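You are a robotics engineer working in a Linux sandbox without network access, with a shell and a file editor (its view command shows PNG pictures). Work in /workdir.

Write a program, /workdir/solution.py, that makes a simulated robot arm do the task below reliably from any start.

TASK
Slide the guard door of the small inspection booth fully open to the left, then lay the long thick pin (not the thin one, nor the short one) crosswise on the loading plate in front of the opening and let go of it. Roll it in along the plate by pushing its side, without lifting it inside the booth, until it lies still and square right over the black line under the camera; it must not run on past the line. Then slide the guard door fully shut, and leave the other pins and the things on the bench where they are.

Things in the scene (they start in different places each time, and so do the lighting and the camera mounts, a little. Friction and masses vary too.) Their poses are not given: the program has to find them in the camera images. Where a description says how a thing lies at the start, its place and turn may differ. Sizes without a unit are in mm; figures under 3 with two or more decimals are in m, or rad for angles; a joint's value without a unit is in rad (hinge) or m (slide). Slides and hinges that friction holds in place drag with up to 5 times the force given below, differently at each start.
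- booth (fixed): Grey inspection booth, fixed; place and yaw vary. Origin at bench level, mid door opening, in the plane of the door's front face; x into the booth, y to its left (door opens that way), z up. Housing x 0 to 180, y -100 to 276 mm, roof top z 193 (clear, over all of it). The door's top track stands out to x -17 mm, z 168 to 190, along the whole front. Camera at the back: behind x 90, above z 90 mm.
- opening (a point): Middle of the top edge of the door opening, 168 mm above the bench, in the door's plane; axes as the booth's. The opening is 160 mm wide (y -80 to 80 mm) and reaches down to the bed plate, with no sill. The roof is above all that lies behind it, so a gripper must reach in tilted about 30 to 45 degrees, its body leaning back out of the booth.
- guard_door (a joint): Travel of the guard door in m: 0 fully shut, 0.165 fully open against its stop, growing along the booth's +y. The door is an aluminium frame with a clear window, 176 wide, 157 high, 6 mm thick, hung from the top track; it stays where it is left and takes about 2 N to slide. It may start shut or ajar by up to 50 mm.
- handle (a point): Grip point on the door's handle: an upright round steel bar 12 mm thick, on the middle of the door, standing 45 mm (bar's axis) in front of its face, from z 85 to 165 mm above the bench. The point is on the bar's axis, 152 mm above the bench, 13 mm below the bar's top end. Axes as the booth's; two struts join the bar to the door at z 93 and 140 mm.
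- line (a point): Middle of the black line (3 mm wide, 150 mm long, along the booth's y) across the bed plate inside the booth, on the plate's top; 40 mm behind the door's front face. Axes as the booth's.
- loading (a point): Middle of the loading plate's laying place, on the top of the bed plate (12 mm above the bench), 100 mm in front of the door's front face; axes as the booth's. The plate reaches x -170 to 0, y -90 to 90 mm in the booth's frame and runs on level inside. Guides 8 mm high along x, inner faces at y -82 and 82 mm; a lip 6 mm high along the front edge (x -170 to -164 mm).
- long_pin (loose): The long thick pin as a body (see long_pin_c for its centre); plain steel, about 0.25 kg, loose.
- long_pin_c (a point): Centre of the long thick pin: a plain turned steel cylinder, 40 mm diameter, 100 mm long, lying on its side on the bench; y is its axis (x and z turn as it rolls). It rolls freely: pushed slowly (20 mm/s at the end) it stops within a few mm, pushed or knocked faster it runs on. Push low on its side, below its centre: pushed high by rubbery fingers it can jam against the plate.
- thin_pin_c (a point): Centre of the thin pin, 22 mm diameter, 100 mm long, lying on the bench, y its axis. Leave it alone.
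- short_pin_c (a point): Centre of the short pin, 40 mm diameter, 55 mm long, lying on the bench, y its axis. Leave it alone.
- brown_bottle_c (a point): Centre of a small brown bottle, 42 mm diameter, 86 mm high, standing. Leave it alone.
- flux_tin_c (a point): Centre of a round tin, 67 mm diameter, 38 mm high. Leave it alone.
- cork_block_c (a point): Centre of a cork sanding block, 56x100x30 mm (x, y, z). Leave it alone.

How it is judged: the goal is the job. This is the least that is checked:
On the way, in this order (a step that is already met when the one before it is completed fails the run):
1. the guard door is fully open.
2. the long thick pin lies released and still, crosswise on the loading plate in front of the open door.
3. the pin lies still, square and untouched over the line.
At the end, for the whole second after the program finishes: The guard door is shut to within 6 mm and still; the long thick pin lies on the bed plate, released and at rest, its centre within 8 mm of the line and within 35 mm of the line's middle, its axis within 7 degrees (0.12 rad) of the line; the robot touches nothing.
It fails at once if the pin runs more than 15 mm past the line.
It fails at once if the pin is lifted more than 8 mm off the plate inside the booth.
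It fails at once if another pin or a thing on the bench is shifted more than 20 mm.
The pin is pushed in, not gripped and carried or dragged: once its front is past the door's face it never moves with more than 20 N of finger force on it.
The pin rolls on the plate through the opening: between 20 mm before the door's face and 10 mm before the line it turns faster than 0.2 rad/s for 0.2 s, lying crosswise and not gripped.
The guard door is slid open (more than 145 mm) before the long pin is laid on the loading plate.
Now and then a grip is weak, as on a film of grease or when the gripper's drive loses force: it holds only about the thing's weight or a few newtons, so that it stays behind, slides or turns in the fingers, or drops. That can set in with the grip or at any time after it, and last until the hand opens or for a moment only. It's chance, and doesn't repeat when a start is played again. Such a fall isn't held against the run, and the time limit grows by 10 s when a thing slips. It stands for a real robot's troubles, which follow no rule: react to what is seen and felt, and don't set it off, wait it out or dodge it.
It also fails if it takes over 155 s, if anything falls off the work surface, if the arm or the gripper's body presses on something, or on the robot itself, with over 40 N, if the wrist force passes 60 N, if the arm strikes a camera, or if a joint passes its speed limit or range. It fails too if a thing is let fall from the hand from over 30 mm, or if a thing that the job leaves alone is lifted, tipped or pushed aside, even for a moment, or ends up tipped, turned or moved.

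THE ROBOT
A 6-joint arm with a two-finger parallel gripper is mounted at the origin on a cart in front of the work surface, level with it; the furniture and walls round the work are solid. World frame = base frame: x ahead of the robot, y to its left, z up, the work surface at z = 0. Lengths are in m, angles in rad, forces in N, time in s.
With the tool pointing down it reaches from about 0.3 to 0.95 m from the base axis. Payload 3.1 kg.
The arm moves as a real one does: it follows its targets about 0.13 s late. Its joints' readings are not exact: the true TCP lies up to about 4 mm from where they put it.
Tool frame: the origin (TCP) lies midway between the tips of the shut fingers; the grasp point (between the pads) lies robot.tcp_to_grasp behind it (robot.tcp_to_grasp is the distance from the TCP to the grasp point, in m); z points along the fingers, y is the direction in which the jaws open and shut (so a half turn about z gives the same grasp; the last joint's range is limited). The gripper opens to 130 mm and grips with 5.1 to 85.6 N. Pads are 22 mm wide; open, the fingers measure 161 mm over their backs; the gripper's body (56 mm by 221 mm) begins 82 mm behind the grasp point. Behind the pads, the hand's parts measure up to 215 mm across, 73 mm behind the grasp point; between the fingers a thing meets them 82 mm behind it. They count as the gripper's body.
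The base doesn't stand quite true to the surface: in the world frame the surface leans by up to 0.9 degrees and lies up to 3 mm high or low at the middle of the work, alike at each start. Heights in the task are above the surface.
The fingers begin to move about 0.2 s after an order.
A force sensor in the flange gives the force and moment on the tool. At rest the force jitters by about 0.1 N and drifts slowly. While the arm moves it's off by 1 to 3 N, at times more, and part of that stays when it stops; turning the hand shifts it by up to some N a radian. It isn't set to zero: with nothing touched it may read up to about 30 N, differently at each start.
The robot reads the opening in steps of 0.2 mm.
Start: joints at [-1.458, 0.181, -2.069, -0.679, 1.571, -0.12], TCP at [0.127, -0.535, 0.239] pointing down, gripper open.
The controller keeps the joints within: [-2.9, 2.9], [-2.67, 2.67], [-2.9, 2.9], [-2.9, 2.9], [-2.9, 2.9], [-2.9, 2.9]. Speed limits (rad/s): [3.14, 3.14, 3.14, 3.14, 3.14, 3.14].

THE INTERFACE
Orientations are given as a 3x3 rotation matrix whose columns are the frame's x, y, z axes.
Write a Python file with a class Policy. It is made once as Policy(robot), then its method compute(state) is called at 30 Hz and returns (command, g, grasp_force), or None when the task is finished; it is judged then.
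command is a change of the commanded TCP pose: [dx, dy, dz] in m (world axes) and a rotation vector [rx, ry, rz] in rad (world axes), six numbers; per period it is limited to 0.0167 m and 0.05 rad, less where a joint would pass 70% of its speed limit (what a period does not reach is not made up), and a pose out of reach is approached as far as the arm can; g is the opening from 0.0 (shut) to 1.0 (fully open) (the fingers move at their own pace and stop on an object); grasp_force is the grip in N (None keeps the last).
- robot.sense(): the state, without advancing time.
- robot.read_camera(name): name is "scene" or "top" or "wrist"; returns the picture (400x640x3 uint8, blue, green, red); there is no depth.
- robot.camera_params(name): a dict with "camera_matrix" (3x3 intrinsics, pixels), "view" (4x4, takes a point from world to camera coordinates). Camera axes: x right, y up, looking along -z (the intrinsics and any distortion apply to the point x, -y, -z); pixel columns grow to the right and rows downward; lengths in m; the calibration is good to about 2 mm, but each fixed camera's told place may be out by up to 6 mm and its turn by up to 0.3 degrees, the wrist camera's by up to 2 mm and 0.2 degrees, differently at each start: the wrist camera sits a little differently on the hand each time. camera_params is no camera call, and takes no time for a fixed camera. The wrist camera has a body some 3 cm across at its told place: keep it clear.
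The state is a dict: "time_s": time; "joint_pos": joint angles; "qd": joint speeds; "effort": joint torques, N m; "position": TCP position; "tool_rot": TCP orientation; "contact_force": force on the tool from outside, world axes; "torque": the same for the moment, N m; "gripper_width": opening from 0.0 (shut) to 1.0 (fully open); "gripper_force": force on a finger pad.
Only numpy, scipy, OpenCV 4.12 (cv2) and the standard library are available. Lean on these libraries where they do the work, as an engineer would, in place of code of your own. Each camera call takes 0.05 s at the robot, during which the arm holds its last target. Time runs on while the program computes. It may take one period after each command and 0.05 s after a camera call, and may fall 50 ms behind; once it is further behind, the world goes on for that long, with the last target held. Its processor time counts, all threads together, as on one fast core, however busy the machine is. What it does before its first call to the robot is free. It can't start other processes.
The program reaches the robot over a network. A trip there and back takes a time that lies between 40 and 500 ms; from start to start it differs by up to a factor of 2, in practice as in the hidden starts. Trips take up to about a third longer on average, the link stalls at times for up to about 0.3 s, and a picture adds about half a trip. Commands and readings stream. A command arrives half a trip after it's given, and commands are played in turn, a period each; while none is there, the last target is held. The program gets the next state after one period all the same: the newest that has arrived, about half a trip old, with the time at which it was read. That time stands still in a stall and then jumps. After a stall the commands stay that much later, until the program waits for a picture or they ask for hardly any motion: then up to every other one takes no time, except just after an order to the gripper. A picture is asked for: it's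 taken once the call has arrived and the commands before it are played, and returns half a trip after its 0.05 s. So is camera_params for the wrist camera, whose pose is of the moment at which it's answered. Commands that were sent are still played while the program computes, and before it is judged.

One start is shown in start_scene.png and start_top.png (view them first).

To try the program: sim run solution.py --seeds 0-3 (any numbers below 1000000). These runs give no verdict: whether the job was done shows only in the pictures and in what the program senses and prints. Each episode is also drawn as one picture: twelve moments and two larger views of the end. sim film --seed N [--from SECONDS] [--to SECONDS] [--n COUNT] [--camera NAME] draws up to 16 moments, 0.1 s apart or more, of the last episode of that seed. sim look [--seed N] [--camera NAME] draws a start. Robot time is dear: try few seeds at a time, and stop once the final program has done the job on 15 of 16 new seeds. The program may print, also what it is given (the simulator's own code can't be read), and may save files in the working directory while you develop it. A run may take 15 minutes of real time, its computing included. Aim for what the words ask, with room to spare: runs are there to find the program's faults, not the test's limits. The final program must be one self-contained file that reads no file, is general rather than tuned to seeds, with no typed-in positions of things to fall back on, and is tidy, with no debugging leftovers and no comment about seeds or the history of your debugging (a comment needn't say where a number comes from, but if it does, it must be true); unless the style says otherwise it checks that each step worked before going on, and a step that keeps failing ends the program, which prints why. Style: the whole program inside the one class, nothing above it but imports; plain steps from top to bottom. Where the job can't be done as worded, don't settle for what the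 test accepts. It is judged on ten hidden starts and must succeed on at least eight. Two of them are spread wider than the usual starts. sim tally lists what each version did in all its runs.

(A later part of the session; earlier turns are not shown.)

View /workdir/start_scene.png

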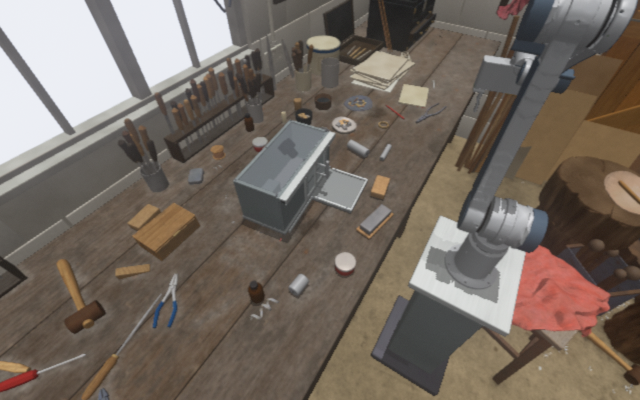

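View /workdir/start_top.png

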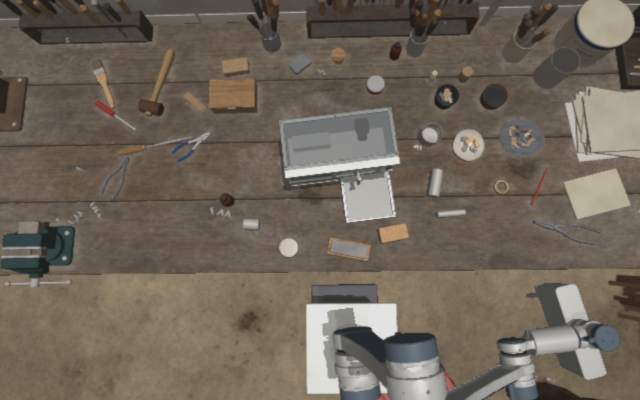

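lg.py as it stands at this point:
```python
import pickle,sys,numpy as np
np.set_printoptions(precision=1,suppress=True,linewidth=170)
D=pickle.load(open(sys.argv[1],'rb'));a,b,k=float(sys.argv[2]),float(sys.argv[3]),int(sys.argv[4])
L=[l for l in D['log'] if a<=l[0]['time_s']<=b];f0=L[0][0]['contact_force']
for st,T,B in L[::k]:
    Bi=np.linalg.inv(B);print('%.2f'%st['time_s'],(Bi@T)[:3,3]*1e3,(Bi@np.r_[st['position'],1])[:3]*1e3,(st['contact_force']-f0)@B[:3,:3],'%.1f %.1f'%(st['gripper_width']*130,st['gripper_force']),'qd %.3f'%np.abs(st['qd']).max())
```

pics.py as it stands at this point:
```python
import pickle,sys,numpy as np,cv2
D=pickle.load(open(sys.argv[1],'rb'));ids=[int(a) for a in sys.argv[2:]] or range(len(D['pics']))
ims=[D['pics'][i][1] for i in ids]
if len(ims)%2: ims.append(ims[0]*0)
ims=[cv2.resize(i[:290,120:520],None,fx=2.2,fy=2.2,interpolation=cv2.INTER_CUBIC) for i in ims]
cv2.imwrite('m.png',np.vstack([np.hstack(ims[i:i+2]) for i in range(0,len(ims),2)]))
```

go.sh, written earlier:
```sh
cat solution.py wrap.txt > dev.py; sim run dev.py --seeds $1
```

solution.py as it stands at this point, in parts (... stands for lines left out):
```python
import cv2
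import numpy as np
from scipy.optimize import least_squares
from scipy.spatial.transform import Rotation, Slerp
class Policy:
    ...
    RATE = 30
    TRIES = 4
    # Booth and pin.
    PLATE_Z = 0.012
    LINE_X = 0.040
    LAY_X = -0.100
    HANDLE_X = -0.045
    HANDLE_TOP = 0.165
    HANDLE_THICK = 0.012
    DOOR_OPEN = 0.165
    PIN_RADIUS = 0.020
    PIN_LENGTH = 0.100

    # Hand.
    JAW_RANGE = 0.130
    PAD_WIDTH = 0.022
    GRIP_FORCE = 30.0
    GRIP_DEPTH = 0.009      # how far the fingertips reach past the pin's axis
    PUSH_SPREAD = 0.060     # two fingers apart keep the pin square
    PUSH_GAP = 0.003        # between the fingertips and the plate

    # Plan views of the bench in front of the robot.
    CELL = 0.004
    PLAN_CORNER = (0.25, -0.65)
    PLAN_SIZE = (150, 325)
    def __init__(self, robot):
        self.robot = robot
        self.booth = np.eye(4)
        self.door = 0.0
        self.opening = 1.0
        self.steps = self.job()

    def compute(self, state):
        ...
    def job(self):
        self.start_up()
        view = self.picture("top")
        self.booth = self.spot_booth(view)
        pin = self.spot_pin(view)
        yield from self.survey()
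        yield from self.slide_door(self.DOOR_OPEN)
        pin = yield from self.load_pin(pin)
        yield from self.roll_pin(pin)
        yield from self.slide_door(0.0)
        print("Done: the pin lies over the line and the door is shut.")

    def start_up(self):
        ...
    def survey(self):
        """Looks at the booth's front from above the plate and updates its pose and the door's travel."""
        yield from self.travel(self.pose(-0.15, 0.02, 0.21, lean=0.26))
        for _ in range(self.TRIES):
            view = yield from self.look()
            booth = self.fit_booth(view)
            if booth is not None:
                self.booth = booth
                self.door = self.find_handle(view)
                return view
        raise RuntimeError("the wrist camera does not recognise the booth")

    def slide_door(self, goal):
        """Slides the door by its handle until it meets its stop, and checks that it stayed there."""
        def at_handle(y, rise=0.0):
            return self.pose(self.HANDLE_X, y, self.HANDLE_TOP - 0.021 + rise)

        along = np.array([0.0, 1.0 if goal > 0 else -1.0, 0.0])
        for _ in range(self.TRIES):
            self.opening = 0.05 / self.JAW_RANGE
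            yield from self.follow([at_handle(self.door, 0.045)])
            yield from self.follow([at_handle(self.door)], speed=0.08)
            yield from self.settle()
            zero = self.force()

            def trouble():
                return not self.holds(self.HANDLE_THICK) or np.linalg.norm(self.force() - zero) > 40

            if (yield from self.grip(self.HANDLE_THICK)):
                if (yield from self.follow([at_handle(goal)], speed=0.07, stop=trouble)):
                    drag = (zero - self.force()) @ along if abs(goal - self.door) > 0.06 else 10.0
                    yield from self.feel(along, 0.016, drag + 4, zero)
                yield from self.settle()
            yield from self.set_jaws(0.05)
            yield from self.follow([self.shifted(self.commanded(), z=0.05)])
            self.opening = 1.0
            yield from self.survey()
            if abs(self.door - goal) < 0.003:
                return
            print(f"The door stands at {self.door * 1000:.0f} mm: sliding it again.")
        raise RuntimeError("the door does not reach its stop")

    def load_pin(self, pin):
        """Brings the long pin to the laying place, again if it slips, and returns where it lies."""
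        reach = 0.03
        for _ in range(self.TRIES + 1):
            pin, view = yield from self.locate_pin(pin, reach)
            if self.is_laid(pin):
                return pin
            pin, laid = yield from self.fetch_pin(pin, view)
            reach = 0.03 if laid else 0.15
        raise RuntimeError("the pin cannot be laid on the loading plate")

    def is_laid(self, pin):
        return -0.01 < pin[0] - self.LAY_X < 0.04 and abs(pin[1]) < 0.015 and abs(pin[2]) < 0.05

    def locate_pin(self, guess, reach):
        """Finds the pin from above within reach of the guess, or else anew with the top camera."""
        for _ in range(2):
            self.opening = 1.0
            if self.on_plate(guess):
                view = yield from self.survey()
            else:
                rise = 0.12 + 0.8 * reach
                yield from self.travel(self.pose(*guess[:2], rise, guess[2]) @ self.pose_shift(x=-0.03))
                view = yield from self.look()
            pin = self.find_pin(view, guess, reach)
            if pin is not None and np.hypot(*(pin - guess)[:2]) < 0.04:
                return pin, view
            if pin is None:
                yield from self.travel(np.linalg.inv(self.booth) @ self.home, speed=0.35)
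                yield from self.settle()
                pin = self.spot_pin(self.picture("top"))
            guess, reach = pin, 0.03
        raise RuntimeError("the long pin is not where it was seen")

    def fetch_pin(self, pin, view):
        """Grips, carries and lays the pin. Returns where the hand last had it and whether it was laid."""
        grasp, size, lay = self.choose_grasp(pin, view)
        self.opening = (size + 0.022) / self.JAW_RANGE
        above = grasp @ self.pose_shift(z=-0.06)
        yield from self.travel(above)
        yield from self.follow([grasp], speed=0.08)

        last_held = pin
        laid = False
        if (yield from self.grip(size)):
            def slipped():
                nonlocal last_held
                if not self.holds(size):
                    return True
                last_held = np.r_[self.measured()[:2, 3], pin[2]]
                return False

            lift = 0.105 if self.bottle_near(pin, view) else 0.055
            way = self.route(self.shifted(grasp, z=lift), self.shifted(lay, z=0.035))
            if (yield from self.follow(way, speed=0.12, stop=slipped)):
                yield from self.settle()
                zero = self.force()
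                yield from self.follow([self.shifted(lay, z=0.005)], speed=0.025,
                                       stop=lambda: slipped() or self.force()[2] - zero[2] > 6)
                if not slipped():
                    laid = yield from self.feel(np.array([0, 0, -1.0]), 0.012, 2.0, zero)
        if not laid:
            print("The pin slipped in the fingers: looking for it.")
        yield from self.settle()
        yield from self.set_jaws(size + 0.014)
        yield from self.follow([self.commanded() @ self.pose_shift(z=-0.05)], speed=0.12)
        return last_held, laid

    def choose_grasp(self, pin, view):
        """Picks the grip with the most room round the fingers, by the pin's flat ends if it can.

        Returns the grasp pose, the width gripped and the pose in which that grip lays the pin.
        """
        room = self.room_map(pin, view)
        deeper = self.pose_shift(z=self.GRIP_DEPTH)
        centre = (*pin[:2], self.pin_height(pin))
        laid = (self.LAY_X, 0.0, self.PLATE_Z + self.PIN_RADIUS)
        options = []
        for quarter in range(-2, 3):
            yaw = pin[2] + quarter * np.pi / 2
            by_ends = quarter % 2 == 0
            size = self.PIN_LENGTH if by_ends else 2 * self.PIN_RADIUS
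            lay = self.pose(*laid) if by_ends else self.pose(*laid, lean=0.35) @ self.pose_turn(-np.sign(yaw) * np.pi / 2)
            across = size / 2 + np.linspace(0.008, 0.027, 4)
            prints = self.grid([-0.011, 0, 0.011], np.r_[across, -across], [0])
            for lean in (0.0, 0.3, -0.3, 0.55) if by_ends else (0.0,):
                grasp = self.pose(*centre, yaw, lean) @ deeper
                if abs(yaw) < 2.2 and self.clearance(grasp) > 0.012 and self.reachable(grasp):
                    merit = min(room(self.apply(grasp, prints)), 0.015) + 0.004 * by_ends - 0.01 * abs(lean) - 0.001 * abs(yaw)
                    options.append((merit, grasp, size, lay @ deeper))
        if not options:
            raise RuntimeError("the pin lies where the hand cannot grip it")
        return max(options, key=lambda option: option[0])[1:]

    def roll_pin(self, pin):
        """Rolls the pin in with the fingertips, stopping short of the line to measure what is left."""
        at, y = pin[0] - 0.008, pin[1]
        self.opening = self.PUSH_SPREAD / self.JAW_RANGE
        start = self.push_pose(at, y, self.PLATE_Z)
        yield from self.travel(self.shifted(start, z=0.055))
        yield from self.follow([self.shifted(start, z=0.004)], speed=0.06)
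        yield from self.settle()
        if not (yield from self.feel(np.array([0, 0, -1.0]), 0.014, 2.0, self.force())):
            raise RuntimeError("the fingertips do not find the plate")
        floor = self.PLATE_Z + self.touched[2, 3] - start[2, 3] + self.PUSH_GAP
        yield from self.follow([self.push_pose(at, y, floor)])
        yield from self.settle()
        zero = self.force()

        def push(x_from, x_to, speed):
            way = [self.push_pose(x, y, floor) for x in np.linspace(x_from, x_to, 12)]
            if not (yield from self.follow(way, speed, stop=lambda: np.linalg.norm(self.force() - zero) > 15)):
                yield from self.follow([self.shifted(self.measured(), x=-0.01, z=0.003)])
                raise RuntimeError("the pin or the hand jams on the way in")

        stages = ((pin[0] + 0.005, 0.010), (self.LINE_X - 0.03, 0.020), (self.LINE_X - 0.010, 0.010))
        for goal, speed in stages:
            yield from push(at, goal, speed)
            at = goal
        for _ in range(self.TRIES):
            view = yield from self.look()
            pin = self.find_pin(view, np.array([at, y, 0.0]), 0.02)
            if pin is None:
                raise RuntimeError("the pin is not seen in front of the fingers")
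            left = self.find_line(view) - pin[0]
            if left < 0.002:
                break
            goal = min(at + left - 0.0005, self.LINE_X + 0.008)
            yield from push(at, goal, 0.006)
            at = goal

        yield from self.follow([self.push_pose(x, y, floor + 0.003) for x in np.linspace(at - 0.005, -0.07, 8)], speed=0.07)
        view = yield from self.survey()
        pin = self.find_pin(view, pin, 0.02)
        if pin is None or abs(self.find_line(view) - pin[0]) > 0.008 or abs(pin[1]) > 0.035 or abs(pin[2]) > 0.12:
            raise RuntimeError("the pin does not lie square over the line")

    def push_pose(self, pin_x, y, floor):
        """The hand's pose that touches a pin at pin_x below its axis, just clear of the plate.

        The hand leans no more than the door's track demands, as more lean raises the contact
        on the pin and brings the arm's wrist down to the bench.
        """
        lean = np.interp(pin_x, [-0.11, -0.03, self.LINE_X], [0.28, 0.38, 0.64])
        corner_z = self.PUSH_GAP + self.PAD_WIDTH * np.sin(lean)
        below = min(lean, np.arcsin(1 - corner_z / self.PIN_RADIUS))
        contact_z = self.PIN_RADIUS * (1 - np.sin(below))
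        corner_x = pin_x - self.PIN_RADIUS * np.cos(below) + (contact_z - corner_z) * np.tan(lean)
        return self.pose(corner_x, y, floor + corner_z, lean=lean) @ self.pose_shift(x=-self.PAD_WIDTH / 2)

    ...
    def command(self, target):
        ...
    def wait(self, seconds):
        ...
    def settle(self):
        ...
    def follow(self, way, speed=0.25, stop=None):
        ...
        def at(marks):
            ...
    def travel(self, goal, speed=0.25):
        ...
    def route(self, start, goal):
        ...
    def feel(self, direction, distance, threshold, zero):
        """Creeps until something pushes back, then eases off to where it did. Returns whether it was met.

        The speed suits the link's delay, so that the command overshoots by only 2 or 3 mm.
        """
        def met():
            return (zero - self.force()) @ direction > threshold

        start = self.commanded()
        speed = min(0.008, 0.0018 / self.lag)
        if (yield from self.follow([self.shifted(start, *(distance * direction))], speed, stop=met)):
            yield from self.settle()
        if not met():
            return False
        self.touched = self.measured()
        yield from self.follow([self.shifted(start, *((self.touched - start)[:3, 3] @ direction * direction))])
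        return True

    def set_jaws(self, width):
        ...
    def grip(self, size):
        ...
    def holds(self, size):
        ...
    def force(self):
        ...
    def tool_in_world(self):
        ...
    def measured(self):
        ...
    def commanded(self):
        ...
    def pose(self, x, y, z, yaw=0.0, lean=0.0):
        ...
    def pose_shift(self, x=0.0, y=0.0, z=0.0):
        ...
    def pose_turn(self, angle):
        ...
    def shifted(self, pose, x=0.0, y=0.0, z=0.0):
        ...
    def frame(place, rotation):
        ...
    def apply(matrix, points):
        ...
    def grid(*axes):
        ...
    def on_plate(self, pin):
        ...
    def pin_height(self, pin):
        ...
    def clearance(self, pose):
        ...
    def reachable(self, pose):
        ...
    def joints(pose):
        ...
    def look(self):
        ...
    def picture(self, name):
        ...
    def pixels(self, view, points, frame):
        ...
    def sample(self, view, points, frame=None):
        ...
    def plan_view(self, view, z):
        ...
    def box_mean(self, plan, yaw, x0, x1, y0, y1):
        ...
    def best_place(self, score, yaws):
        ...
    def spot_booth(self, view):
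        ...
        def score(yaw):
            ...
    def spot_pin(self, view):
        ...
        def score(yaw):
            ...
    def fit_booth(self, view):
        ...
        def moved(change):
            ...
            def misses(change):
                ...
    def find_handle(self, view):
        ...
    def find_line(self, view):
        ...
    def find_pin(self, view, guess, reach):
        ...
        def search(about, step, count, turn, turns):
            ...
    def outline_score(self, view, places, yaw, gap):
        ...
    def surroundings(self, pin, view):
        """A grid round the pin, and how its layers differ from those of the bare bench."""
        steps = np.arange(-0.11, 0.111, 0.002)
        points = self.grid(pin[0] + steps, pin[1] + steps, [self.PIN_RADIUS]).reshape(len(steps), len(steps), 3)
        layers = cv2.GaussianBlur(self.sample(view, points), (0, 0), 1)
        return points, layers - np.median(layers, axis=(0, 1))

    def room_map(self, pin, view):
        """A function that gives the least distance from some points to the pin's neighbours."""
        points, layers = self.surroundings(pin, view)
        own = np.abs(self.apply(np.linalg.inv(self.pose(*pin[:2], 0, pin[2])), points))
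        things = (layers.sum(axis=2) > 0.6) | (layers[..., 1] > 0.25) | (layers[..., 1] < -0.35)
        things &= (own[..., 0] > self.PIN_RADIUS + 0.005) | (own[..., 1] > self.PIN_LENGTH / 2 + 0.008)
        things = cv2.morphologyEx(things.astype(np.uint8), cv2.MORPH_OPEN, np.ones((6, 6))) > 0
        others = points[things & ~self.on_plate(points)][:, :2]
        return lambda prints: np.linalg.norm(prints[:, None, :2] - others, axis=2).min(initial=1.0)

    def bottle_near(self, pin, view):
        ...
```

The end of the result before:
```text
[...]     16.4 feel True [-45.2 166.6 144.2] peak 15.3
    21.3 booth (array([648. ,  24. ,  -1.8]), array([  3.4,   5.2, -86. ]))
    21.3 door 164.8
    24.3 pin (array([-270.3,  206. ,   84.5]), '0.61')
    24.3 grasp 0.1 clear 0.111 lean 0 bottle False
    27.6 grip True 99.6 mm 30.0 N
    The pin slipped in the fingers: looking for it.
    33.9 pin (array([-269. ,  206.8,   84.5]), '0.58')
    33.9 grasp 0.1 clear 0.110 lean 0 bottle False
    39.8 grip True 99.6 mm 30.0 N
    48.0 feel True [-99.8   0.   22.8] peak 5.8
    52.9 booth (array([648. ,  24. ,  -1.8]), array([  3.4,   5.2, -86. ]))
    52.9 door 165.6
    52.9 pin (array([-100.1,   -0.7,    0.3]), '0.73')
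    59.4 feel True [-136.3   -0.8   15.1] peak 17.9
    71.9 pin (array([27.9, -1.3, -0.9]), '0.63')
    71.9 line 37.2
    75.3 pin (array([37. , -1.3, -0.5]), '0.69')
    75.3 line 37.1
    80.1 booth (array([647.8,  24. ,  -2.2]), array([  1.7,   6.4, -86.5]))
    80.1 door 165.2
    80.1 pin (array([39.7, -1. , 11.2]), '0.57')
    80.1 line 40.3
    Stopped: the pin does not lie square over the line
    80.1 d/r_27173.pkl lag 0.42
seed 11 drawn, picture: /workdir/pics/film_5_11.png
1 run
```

```bash
cd /workdir; python3 lg.py d/r_27173.pkl 27 30.5 3; python3 lg.py d/r_27173.pkl 57 78 9; python3 pics.py d/r_27173.pkl 5 6 7 8
```

View /workdir/m.png

View /workdir/pics/film_5_11.png

```text
27.00 [-270.3  206.    11. ] [-270.4  206.    11.9] [0. 0. 0.] 122.1 0.0 qd 0.057
27.08 [-270.3  206.    11. ] [-270.3  206.    11.2] [-0.7 -0.5  0.3] 122.1 0.0 qd 0.019
27.19 [-270.3  206.    11. ] [-270.3  206.1   11.1] [-0.5 -0.3 -0.1] 122.1 0.0 qd 0.003
27.29 [-270.3  206.    11. ] [-270.3  206.1   11.1] [-0.6 -0.3  0.1] 121.7 0.0 qd 0.001
27.39 [-270.3  206.    11. ] [-270.6  206.2   11. ] [-3.2  1.1 -0.6] 101.3 1.0 qd 0.026
27.48 [-270.3  206.    11. ] [-270.4  206.    11. ] [-0.4 -0.5  0.3] 99.6 30.0 qd 0.016
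27.58 [-270.3  206.    11. ] [-270.4  206.    11.1] [-0.7 -0.7  0.2] 99.6 30.0 qd 0.028
27.70 [-270.3  206.    11.9] [-270.4  206.    11. ] [-0.6 -0.6  0.2] 99.6 7.7 qd 0.001
27.76 [-270.3  206.    15.7] [-270.4  206.    11. ] [-0.9 -0.7  0.3] 99.6 7.6 qd 0.001
27.89 [-270.3  206.    23.8] [-270.4  206.    11. ] [-0.7 -0.6  0.2] 99.6 7.6 qd 0.001
27.98 [-270.3  206.    34.9] [-270.4  206.    11. ] [-0.9 -0.7 -0.1] 99.6 7.6 qd 0.000
28.07 [-270.3  206.    46.8] [-270.4  206.    11. ] [-0.8 -0.6  0.5] 99.6 7.6 qd 0.001
28.17 [-270.3  206.    58.8] [-270.4  206.    11. ] [-0.6 -0.5 -0. ] 99.6 7.6 qd 0.001
28.29 [-267.3  202.4   65.9] [-270.4  205.5   11.7] [-0.7  0.2 -1.1] 99.6 7.6 qd 0.114
28.40 [-259.7  193.2   65.5] [-270.8  204.5   16.6] [-0.7 -0.8 -1.4] 99.6 7.6 qd 0.243
28.49 [-252.1  184.    65.1] [-271.1  204.4   24.2] [-0.3  0.8 -1.8] 99.6 7.6 qd 0.347
28.56 [-244.5  174.8   64.8] [-271.1  204.6   31.2] [-0.5  0.5 -1.9] 99.6 7.6 qd 0.404
28.70 [-242.   171.7   64.7] [-271.8  206.1   46.3] [-0.5  0.7 -0.9] 63.2 0.0 qd 0.432
28.80 [-242.   171.7   64.7] [-271.9  206.    57.7] [-0.7 -1.1  0.5] 11.8 0.0 qd 0.365
28.89 [-242.   171.7   64.7] [-268.7  203.2   64. ] [-1.6 -0.6  2. ] 1.7 0.0 qd 0.308
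29.00 [-242.   171.7   64.7] [-261.6  194.1   64.8] [-0.3  0.1  0.7] 0.4 0.0 qd 0.395
29.09 [-242.   171.7   64.7] [-254.7  185.8   64.9] [-1.4  0.7  0.7] 0.4 0.0 qd 0.416
29.20 [-242.   171.7   64.7] [-246.2  175.8   65.3] [ 0.5 -0.1  0.7] 0.4 0.0 qd 0.267
29.30 [-242.   171.7   64.7] [-242.3  171.3   65.5] [-0.2 -0.5  0. ] 0.4 0.0 qd 0.058
29.39 [-242.   171.7   64.7] [-242.1  171.3   65.3] [-0.6 -1.2  0.6] 0.4 0.0 qd 0.010
29.50 [-242.   171.7   64.7] [-242.6  172.3   65.1] [-0.6 -1.1  0.6] 0.4 0.0 qd 0.029
29.59 [-242.   171.7   64.7] [-242.9  173.    64.9] [-0.3 -1.   0.4] 0.4 0.0 qd 0.008
29.70 [-242.   171.7   64.7] [-242.7  172.8   64.8] [-0.5 -1.   0.3] 0.4 0.0 qd 0.005
29.80 [-242.   171.7   64.7] [-242.6  172.6   64.7] [-0.3 -0.4 -0. ] 0.4 0.0 qd 0.004
29.90 [-242.   171.7   64.7] [-242.4  172.4   64.7] [ 0.1 -0.6  0.3] 0.4 0.0 qd 0.003
29.96 [-242.   171.7   64.7] [-242.4  172.3   64.7] [-0.4 -0.5  0.3] 0.4 0.0 qd 0.002
30.08 [-242.   171.7   64.7] [-242.3  172.3   64.7] [-0.5 -0.8  0.4] 10.7 0.0 qd 0.002
30.20 [-242.   171.7   64.7] [-242.3  172.2   64.7] [-0.8 -0.7  0.5] 42.5 0.0 qd 0.001
30.29 [-242.   171.7   64.7] [-242.3  172.2   64.7] [-0.6 -0.7  0.1] 69.7 0.0 qd 0.000
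30.39 [-242.   171.7   64.7] [-242.3  172.3   64.7] [-0.7 -0.6  0.4] 99.6 0.0 qd 0.001
30.49 [-242.   171.7   64.7] [-242.3  172.2   64.6] [-0.7 -0.5  0. ] 112.2 0.0 qd 0.001
57.01 [-136.4   -0.7   19.9] [-136.4   -0.8   22. ] [0. 0. 0.] 60.0 0.0 qd 0.004
57.32 [-136.4   -0.7   18.7] [-136.4   -0.8   21.1] [-0.1  0.4  0.1] 60.0 0.0 qd 0.015
57.62 [-136.4   -0.7   17.4] [-136.4   -0.8   20. ] [-0.6  0.5  0.3] 60.0 0.0 qd 0.015
57.92 [-136.4   -0.7   16.1] [-136.3   -0.8   18.7] [-0.6  1.3 -0.4] 60.0 0.0 qd 0.015
58.23 [-136.4   -0.7   14.9] [-136.4   -0.8   17.4] [-0.   1.  -0.6] 60.0 0.0 qd 0.015
58.52 [-136.4   -0.7   13.6] [-136.4   -0.8   16.2] [ 0.   0.6 -0.4] 60.0 0.0 qd 0.015
58.83 [-136.4   -0.7   12.4] [-136.3   -0.8   15.1] [-0.8 -0.4  2.1] 60.0 1.1 qd 0.020
59.12 [-136.4   -0.7   14.2] [-136.1   -0.8   14.8] [-6.4 -1.2 11.5] 60.0 5.6 qd 0.021
59.42 [-136.4   -0.7   15.1] [-135.9   -0.7   14.6] [-12.3  -2.2  18.7] 60.0 9.3 qd 0.001
59.72 [-136.4   -0.7   17.7] [-135.9   -0.7   14.8] [-6.3 -1.2  9.8] 60.0 4.7 qd 0.030
60.02 [-136.4   -0.7   18.1] [-136.1   -0.8   15. ] [-2.1 -0.4  4.8] 60.0 2.1 qd 0.016
60.32 [-136.4   -0.7   18.1] [-136.    -0.8   17.2] [-0.7  0.6  0. ] 60.0 0.0 qd 0.031
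60.62 [-136.1   -0.7   18.1] [-135.7   -0.7   18.2] [-0.7  0.  -0.2] 60.0 0.0 qd 0.001
60.92 [-133.8   -0.7   18.1] [-136.2   -0.8   18.2] [-0.6  0.3 -0.3] 60.0 0.0 qd 0.002
61.22 [-130.8   -0.7   18.1] [-136.3   -0.8   18. ] [-0.3  0.4 -0.1] 60.0 0.0 qd 0.004
61.51 [-127.9   -0.7   18.2] [-134.3   -0.6   18.3] [-0.2  0.  -0.1] 60.0 0.0 qd 0.028
61.78 [-125.    -0.7   18.2] [-131.    -0.3   18.9] [-1.6  0.4  0.6] 60.0 0.0 qd 0.024
62.12 [-123.4   -0.7   18.2] [-127.7   -0.7   18.5] [-1.2  0.3  0.5] 60.0 0.0 qd 0.023
62.42 [-123.1   -0.7   18.2] [-124.9   -0.7   18.3] [-1.2  0.8  0.3] 60.0 0.1 qd 0.023
62.73 [-118.7   -0.7   18.3] [-123.4   -0.8   18.2] [-0.7  0.8 -0.7] 60.0 0.1 qd 0.002
63.01 [-112.7   -0.7   18.4] [-123.1   -0.7   18.3] [-0.6  0.4 -0.7] 60.0 0.1 qd 0.010
63.28 [-106.8   -0.7   18.4] [-119.5   -0.7   18.3] [-0.7  0.5 -0.9] 60.0 0.1 qd 0.044
63.60 [-100.8   -0.7   18.5] [-113.2   -0.8   18.4] [-0.7  0.3 -0.6] 60.0 0.1 qd 0.046
63.92 [-94.8  -0.7  18.6] [-107.    -0.7   18.5] [-1.  -0.7  0.4] 60.0 0.1 qd 0.045
64.22 [-88.9  -0.7  18.7] [-103.3   -0.7   18.5] [-1.1  0.1  0.3] 60.0 0.1 qd 0.044
64.53 [-82.9  -0.7  18.8] [-97.2  -0.7  18.6] [-1.3  0.5 -0.5] 60.0 0.1 qd 0.046
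64.81 [-76.9  -0.7  18.8] [-91.5  -0.8  18.7] [-1.9  0.6  0. ] 60.0 0.1 qd 0.047
65.10 [-71.   -0.7  18.9] [-85.7  -0.8  18.7] [-2.   0.3  0.1] 60.0 0.1 qd 0.047
65.42 [-65.   -0.7  19. ] [-79.3  -0.8  18.8] [0.1 0.1 0.4] 60.0 0.1 qd 0.047
65.72 [-59.   -0.7  19.1] [-73.3  -0.7  18.9] [-1.2 -0.  -0. ] 60.0 0.1 qd 0.048
66.00 [-53.1  -0.7  19.3] [-67.8  -0.8  19. ] [-1.5  0.6  0.5] 60.0 0.1 qd 0.047
66.31 [-47.1  -0.7  19.5] [-61.9  -0.8  18.7] [-1.6  0.7  0.1] 60.0 0.1 qd 0.045
66.61 [-41.1  -0.7  19.7] [-55.9  -0.8  18.9] [-0.5 -0.3  0.4] 60.0 0.0 qd 0.082
66.92 [-35.2  -0.7  19.9] [-49.5  -0.8  19.3] [-1.1 -0.4 -0.2] 60.0 0.1 qd 0.094
67.20 [-29.2  -0.7  20.2] [-44.   -0.8  19.6] [-1.5  0.3  0.2] 60.0 0.1 qd 0.092
67.52 [-23.2  -0.7  20.4] [-37.7  -0.7  19.9] [-1.9  0.  -0.5] 60.0 0.1 qd 0.087
67.82 [-18.9  -0.7  20.5] [-31.7  -0.7  20.1] [-1.5 -0.4  0.5] 60.0 0.1 qd 0.084
68.12 [-18.6  -0.7  20.5] [-25.7  -0.7  20.3] [-1.   0.9  0.6] 60.0 0.1 qd 0.080
68.39 [-17.   -0.7  20.6] [-20.6  -0.7  20.5] [-1.4  0.8 -0. ] 60.0 0.0 qd 0.060
68.72 [-14.   -0.7  20.7] [-18.6  -0.7  20.6] [-2.   0.6 -0.3] 60.0 0.1 qd 0.008
69.03 [-11.   -0.7  20.8] [-16.8  -0.7  20.7] [-1.5 -0.4 -0. ] 60.0 0.1 qd 0.035
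69.32 [-8.1 -0.7 20.9] [-13.9  -0.8  20.7] [-0.5 -0.5  0. ] 60.0 0.1 qd 0.037
69.62 [-5.1 -0.7 21. ] [-11.   -0.8  20.8] [-1.7 -0.3 -0. ] 60.0 0.1 qd 0.037
69.91 [-2.2 -0.7 21.1] [-8.1 -0.7 20.9] [-1.5 -0.4  0.4] 60.0 0.1 qd 0.035
70.22 [ 0.7 -0.7 21.2] [-5.  -0.8 21. ] [-1.6 -0.3  0.3] 60.0 0.1 qd 0.035
70.53 [ 1.5 -0.7 21.2] [-2.  -0.8 21.1] [-1.7  0.3  0.2] 60.0 0.1 qd 0.034
70.82 [ 1.5 -0.7 21.2] [ 0.6 -0.7 21.2] [-1.7  0.7  0.2] 60.0 0.1 qd 0.022
71.11 [ 1.5 -0.7 21.2] [ 1.5 -0.8 21.3] [-1.3  0.3  0.4] 60.0 0.1 qd 0.001
72.26 [ 1.8 -0.7 21.2] [ 1.5 -0.7 21.3] [-1.4 -0.1  0.8] 60.0 0.1 qd 0.001
72.57 [ 3.4 -0.7 21.3] [ 1.5 -0.7 21.3] [-1.7 -0.1  0.6] 60.0 0.1 qd 0.001
72.86 [ 5.2 -0.7 21.4] [ 1.8 -0.7 21.2] [-1.4  0.2  0.3] 60.0 0.1 qd 0.013
73.17 [ 7.  -0.7 21.4] [ 3.5 -0.7 21.3] [-2.  -0.4  0.6] 60.0 0.1 qd 0.019
73.47 [ 8.7 -0.7 21.5] [ 5.3 -0.8 21.3] [-1.2 -0.3  0.1] 60.0 0.1 qd 0.020
73.78 [10.2 -0.7 21.5] [ 7.1 -0.7 21.4] [-2.2  0.2  0.2] 60.0 0.1 qd 0.020
74.08 [10.3 -0.7 21.5] [ 8.8 -0.7 21.5] [-1.7  0.1 -0.8] 60.0 0.1 qd 0.019
74.38 [10.3 -0.7 21.5] [10.2 -0.7 21.5] [-2.1 -0.8 -0.4] 60.0 0.1 qd 0.007
75.50 [10.2 -0.7 21.5] [10.3 -0.7 21.5] [-2.7 -0.7 -0.4] 60.0 0.1 qd 0.000
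75.78 [ 1.5 -0.7 24.2] [10.3 -0.7 21.5] [-2.4 -0.8 -0.1] 60.0 0.1 qd 0.000
76.09 [-19.2  -0.7  23.5] [10.3 -0.7 21.5] [-2.3 -0.6 -0.4] 60.0 0.1 qd 0.001
76.39 [-40.1  -0.7  22.8] [ 0.1 -1.2 23.7] [-0.8 -0.1 -0.6] 60.0 0.0 qd 0.230
76.69 [-61.   -0.7  22.1] [-20.5  -1.6  23.6] [-1.3 -0.1  0.5] 60.0 0.0 qd 0.281
76.99 [-81.9  -0.7  21.8] [-41.6  -1.1  22.8] [-0.9 -0.3 -0.3] 60.0 0.0 qd 0.315
77.29 [-97.2  -0.7  21.6] [-61.4  -0.9  22.2] [ 0.5 -1.8 -0.4] 60.0 0.0 qd 0.149
77.57 [-98.4  -0.7  22.3] [-81.3  -0.8  20.9] [-0.   0.1 -0.4] 60.0 0.0 qd 0.164
77.89 [-108.9    3.6   60.6] [-97.   -0.8  21.3] [ 0.3  0.2 -0.1] 60.0 0.0 qd 0.041
```

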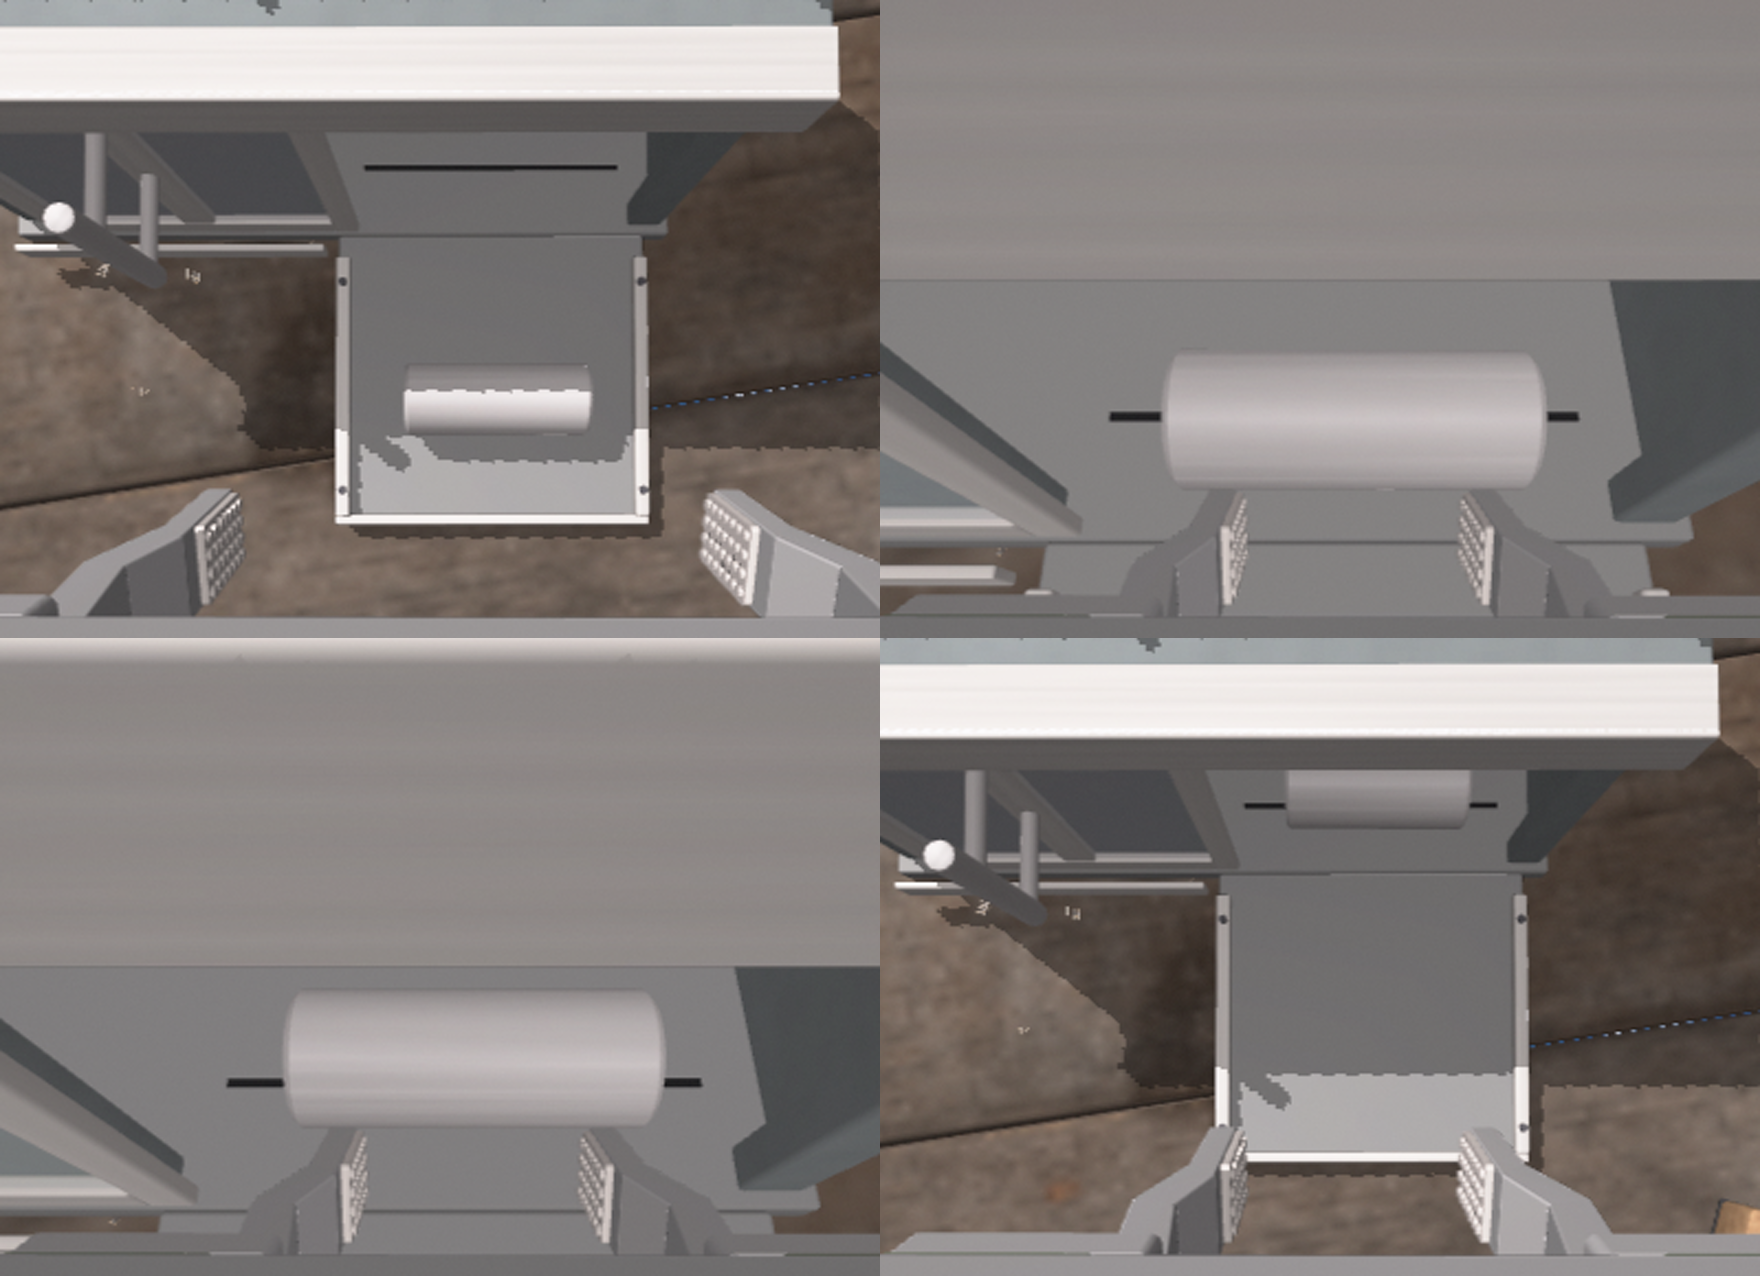

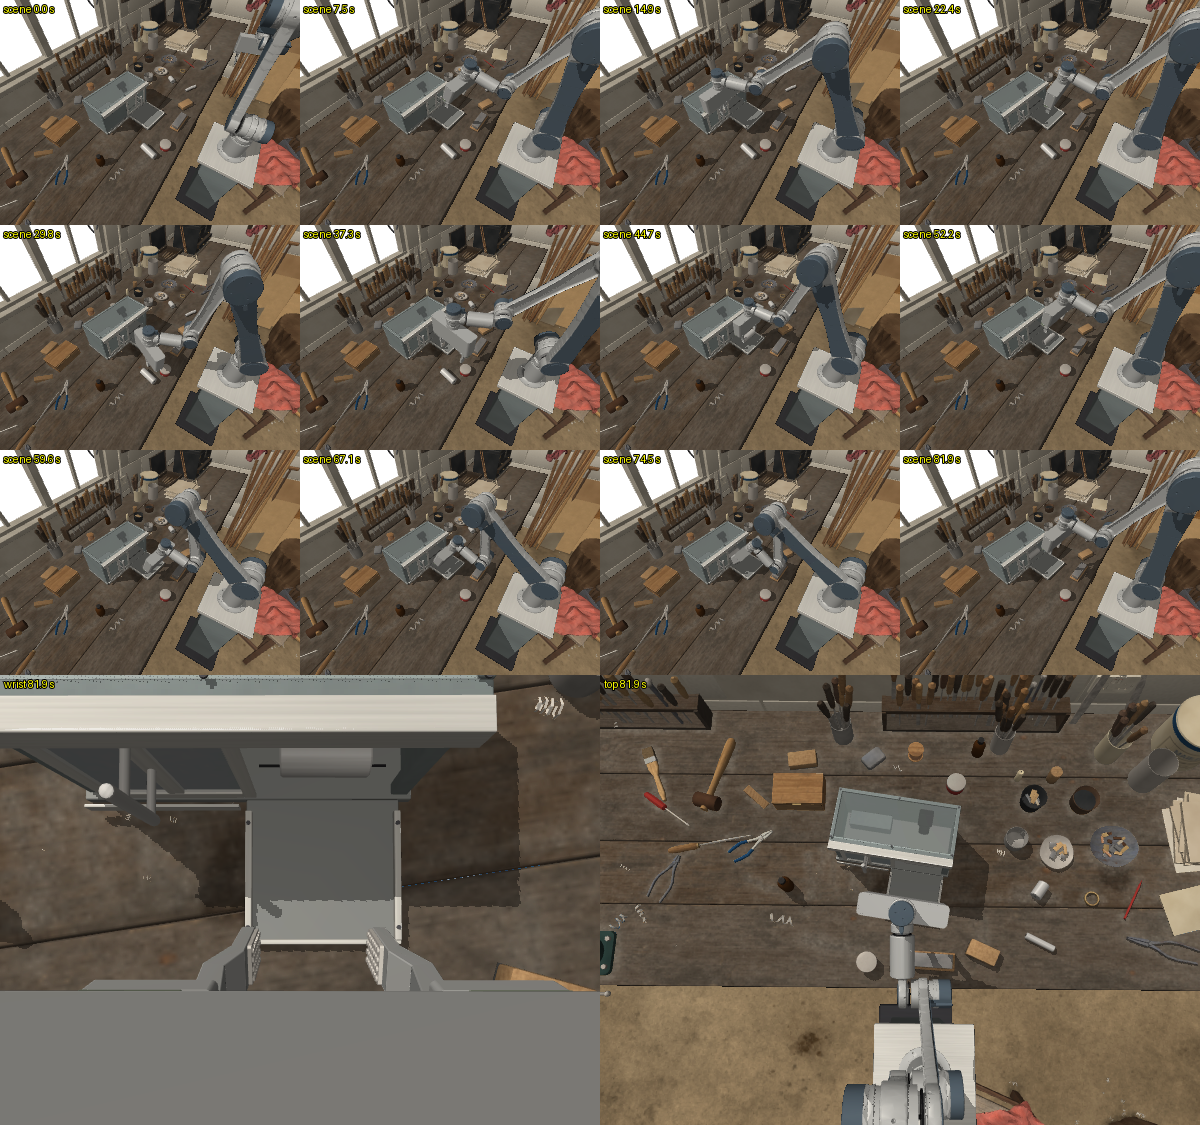

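```bash
cd /workdir; cp d/r_27173.pkl d/keep11b.pkl; python3 - <<'E'
s=open('solution.py').read()
def between(a,b,new):
    global s
    i=s.index(a); j=s.index(b,i); s=s[:i]+new+s[j:]
def rep(a,b):
    global s
    assert a in s,a; s=s.replace(a,b)
rep("""        yield from self.survey()
        yield from self.slide_door(self.DOOR_OPEN)""","""        yield from self.slide_door(self.DOOR_OPEN)""")
rep("""        yield from self.travel(self.pose(-0.15, 0.02, 0.21, lean=0.26))""","""        self.opening = 1.0
        yield from self.travel(self.pose(-0.15, 0.02, self.LOOK_Z, lean=0.26))""")
rep("""    GRIP_FORCE = 30.0
""","""    GRIP_FORCE = 30.0
    LOOK_Z = 0.210          # the fingertips' height for wrist pictures
""")
between("    def slide_door(","    def load_pin",'''    def slide_door(self, goal):
        """Slides the door by its handle until it meets its stop, and checks that it stayed there."""
        def at_handle(y, rise=0.0):
            return self.pose(self.HANDLE_X, y, self.HANDLE_TOP - 0.021 + rise)

        def trouble():
            return not self.holds(self.HANDLE_THICK) or np.linalg.norm(self.force() - zero) > 35

        along = np.array([0.0, 1.0 if goal > 0 else -1.0, 0.0])
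        yield from self.survey()
        for _ in range(self.TRIES):
            self.opening = 0.05 / self.JAW_RANGE
            yield from self.follow([at_handle(self.door, 0.045)])
            yield from self.follow([at_handle(self.door)], speed=0.08)
            yield from self.settle()
            zero = self.force()
            if (yield from self.grip(self.HANDLE_THICK)):
                if (yield from self.follow([at_handle(goal)], speed=0.07, stop=trouble)):
                    drag = (zero - self.force()) @ along if abs(goal - self.door) > 0.06 else self.DOOR_DRAG
                    yield from self.feel(along, 0.016, drag + 4, zero)
                yield from self.settle()
            yield from self.set_jaws(0.05)
            yield from self.follow([self.shifted(self.commanded(), z=0.05)])
            yield from self.survey()
            if abs(self.door - goal) < 0.003:
                return
            print(f"The door stands at {self.door * 1000:.0f} mm: sliding it again.")
        raise RuntimeError("the door does not reach its stop")

''')
rep("    DOOR_OPEN = 0.165\n","    DOOR_OPEN = 0.165\n    DOOR_DRAG = 10.0        # the most it takes to slide the door\n")
between("    def locate_pin(","    def choose_grasp",'''    def locate_pin(self, guess, reach):
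        """Finds the pin from above within reach of the guess, or else anew with the top camera."""
        for _ in range(self.TRIES):
            if self.on_plate(guess):
                view = yield from self.survey()
            else:
                self.opening = 1.0
                yield from self.travel(self.pose(*guess[:2], self.LOOK_Z, guess[2]) @ self.shift(x=-0.04))
                view = yield from self.look()
            pin = self.find_pin(view, guess, reach)
            if pin is None:
                yield from self.travel(np.linalg.solve(self.booth, self.home), speed=0.35)
                yield from self.settle()
                pin = self.spot_pin(self.picture("top"))
            elif np.linalg.norm(pin[:2] - guess[:2]) < 0.04:
                return pin, view
            guess, reach = pin, 0.03
        raise RuntimeError("the long pin is not where it was seen")

    def fetch_pin(self, pin, view):
        """Grips, carries and lays the pin. Returns where the hand last had it and whether it was laid."""
        last_held, laid = pin, False

        def slipped():
            nonlocal last_held
            if self.holds(size):
                last_held = np.r_[self.measured()[:2, 3], pin[2]]
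            return not self.holds(size)

        grasp, size, lay = self.choose_grasp(pin, view)
        self.opening = (size + 0.022) / self.JAW_RANGE
        yield from self.travel(grasp @ self.shift(z=-0.085))
        yield from self.follow([grasp], speed=0.09)
        if (yield from self.grip(size)):
            lift = 0.105 if self.bottle_near(pin, view) else 0.055
            way = self.route(self.shifted(grasp, z=lift), self.shifted(lay, z=0.04)) + [self.shifted(lay, z=0.028)]
            yield from self.follow(way, speed=0.12, stop=slipped)
            yield from self.settle()
            # The pin may have slid down in the fingers, so the whole way down goes by feel.
            laid = not slipped() and (yield from self.feel(self.DOWN, 0.036, 4.0, self.force()))
        if not laid:
            print("The grip on the pin failed: looking for the pin again.")
        yield from self.wait(0.2)
        yield from self.set_jaws(size + 0.014)
        yield from self.follow([self.commanded() @ self.shift(z=-0.08)], speed=0.15)
        return last_held, laid

''')
rep("    TRIES = 4\n","    TRIES = 4\n    DOWN = np.array([0.0, 0.0, -1.0])\n")
rep("self.feel(np.array([0, 0, -1.0]), 0.014, 2.0, self.force())","self.feel(self.DOWN, 0.014, 3.0, self.force())")
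between("        def push(x_from","    def push_pose",'''        def move_to(goal, speed):
            nonlocal at
            way = [self.push_pose(x, y, floor) for x in np.linspace(at, goal, 12)]
            if not (yield from self.follow(way, speed, stop=lambda: np.linalg.norm(self.force() - zero) > 15)):
                yield from self.follow([self.shifted(self.measured(), x=-0.01, z=0.003)])
                raise RuntimeError("the pin or the hand jams on the way in")
            at = goal

        yield from move_to(pin[0] + 0.005, 0.010)
        yield from move_to(self.LINE_X - 0.030, 0.020)
        yield from move_to(self.LINE_X - 0.010, 0.010)
        for _ in range(self.TRIES):
            pushed = at
            yield from move_to(pushed - 0.015, 0.040)
            view = yield from self.look()
            pin = self.find_pin(view, np.array([pushed, y, 0.0]), 0.02)
            if pin is None:
                raise RuntimeError("the pin is not seen in front of the fingers")
            left = self.find_line(view) - pin[0]
            if left < 0.0025:
                break
            yield from move_to(pushed - 0.003, 0.020)
            yield from move_to(min(pushed + left, self.LINE_X + 0.008), 0.006)

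        yield from move_to(-0.08, 0.080)
        yield from self.follow([self.shifted(self.commanded(), z=0.05)])
        if abs(left) > 0.008 or abs(pin[1]) > 0.035 or abs(pin[2]) > 0.12:
            raise RuntimeError("the pin does not lie square over the line")

''')
rep("[-0.11, -0.03, self.LINE_X], [0.28, 0.38, 0.64]","[-0.11, -0.035, 0.032], [0.28, 0.38, 0.64]")
s=s.replace("pose_shift","shift").replace("pose_turn","turn")
rep("speed = min(0.008, 0.0018 / self.lag)","speed = min(0.008, 0.002 / self.lag)")
rep("""        layers = cv2.GaussianBlur(self.sample(view, points), (0, 0), 1)
        return points, layers - np.median(layers, axis=(0, 1))""","""        layers = cv2.GaussianBlur(self.sample(view, points), (0, 0), 1)
        if self.on_plate(pin):
            return points, np.zeros_like(layers)        # the fingers stay above the guides there
        return points, layers - np.median(layers[~self.on_plate(points)], axis=0)""")
rep("points[things & ~self.on_plate(points)][:, :2]","points[things][:, :2]")
open('solution.py','w').write(s)
E
sh go.sh 39;sh go.sh 27
```

```text
seed 39: ran (99.46 s, 5.17 s of it while the program computed)
  peaks (forces smoothed over 0.04 s; joint_speed as a share of its limit): {'wrist_N': 23.6, 'joint_speed': 0.35}
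  printed:
    6.5 booth (array([621.1,  38.2,  -0.2]), array([  6.7,   4.8, -39.2]))
    6.5 door 29.2
    10.2 grip True 11.2 mm 30.0 N
    14.6 feel True [-44.8 167.1 143.6] peak 13.8
    19.1 booth (array([621.1,  38.2,  -0.2]), array([  6.7,   4.8, -39.2]))
    19.1 door 164.4
    22.8 pin (array([-124.9, -374.6,   73.7]), '0.65')
    22.8 grasp 0.1 clear 0.213 lean 0 bottle False
    26.4 grip True 99.6 mm 30.1 N
    The grip on the pin failed: looking for the pin again.
    32.9 pin (array([-130.4, -371.7,   73.7]), '0.65')
    32.9 grasp 0.1 clear 0.212 lean 0 bottle False
    39.0 grip True 99.6 mm 30.0 N
    50.5 feel True [-99.4   0.1  21.7] peak 5.5
    55.0 booth (array([621.1,  38.2,  -0.2]), array([  6.7,   4.8, -39.2]))
    55.0 door 165.2
    55.0 pin (array([-98.5,  -0.7,  -0.2]), '0.64')
    61.1 feel True [-134.8   -0.7   13.7] peak 15.3
    74.2 pin (array([28.5, -1.3, -0.5]), '0.68')
    74.2 line 37.1
    80.0 pin (array([37.7, -1.3,  1.3]), '0.70')
    80.0 line 37.0
    85.0 booth (array([621.1,  38.2,  -0.2]), array([  6.7,   4.8, -39.2]))
    85.0 door 165.2
    88.9 grip True 11.2 mm 30.0 N
    93.5 feel True [-45.2   1.  144.6] peak 12.1
    97.8 booth (array([621.1,  38.2,  -0.2]), array([  6.7,   4.8, -39.2]))
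    97.8 door -0.0
    Done: the pin lies over the line and the door is shut.
    97.8 d/r_40822.pkl lag 0.38
seed 39 drawn, picture: /workdir/pics/film_6_39.png
1 run
seed 27: ran (85.9 s, 2.56 s of it while the program computed)
  peaks (forces smoothed over 0.04 s; joint_speed as a share of its limit): {'wrist_N': 28.36, 'joint_speed': 0.34}
  printed:
    6.3 booth (array([632.3, -93.7,  -2.1]), array([  5.2,   3.5, -36.4]))
    6.3 door 47.2
    10.1 grip True 11.2 mm 30.0 N
    15.5 feel True [-44.5 168.2 143.9] peak 15.4
    20.2 booth (array([632.3, -93.7,  -2.1]), array([  5.2,   3.5, -36.4]))
    20.2 door 165.6
    23.0 pin (array([ -63.6, -192.6,   -7.6]), '0.60')
    23.0 grasp 0.1 clear 0.043 lean 17 bottle False
    26.9 grip True 99.6 mm 30.0 N
    37.0 feel True [-100.3   -1.3   23.2] peak 22.4
    41.5 booth (array([632.3, -93.7,  -2.1]), array([  5.2,   3.5, -36.4]))
    41.5 door 165.6
    41.5 pin (array([-103.1,   -2.8,   -0.7]), '0.66')
    47.4 feel True [-139.2   -2.8   14.8] peak 23.1
    60.8 pin (array([29.7, -2.5, -0.5]), '0.64')
    60.8 line 36.7
    66.5 pin (array([36.4, -2.5, -0.5]), '0.63')
    66.5 line 36.7
    71.5 booth (array([632.3, -93.7,  -2.1]), array([  5.2,   3.5, -36.4]))
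    71.5 door 166.0
    75.4 grip True 11.2 mm 30.0 N
    79.8 feel True [-45.4   2.1 144.2] peak 14.3
    84.3 booth (array([632.3, -93.7,  -2.1]), array([  5.2,   3.5, -36.4]))
    84.3 door 0.8
    Done: the pin lies over the line and the door is shut.
    84.3 d/r_11294.pkl lag 0.38
seed 27 drawn, picture: /workdir/pics/film_7_27.png
1 run
```

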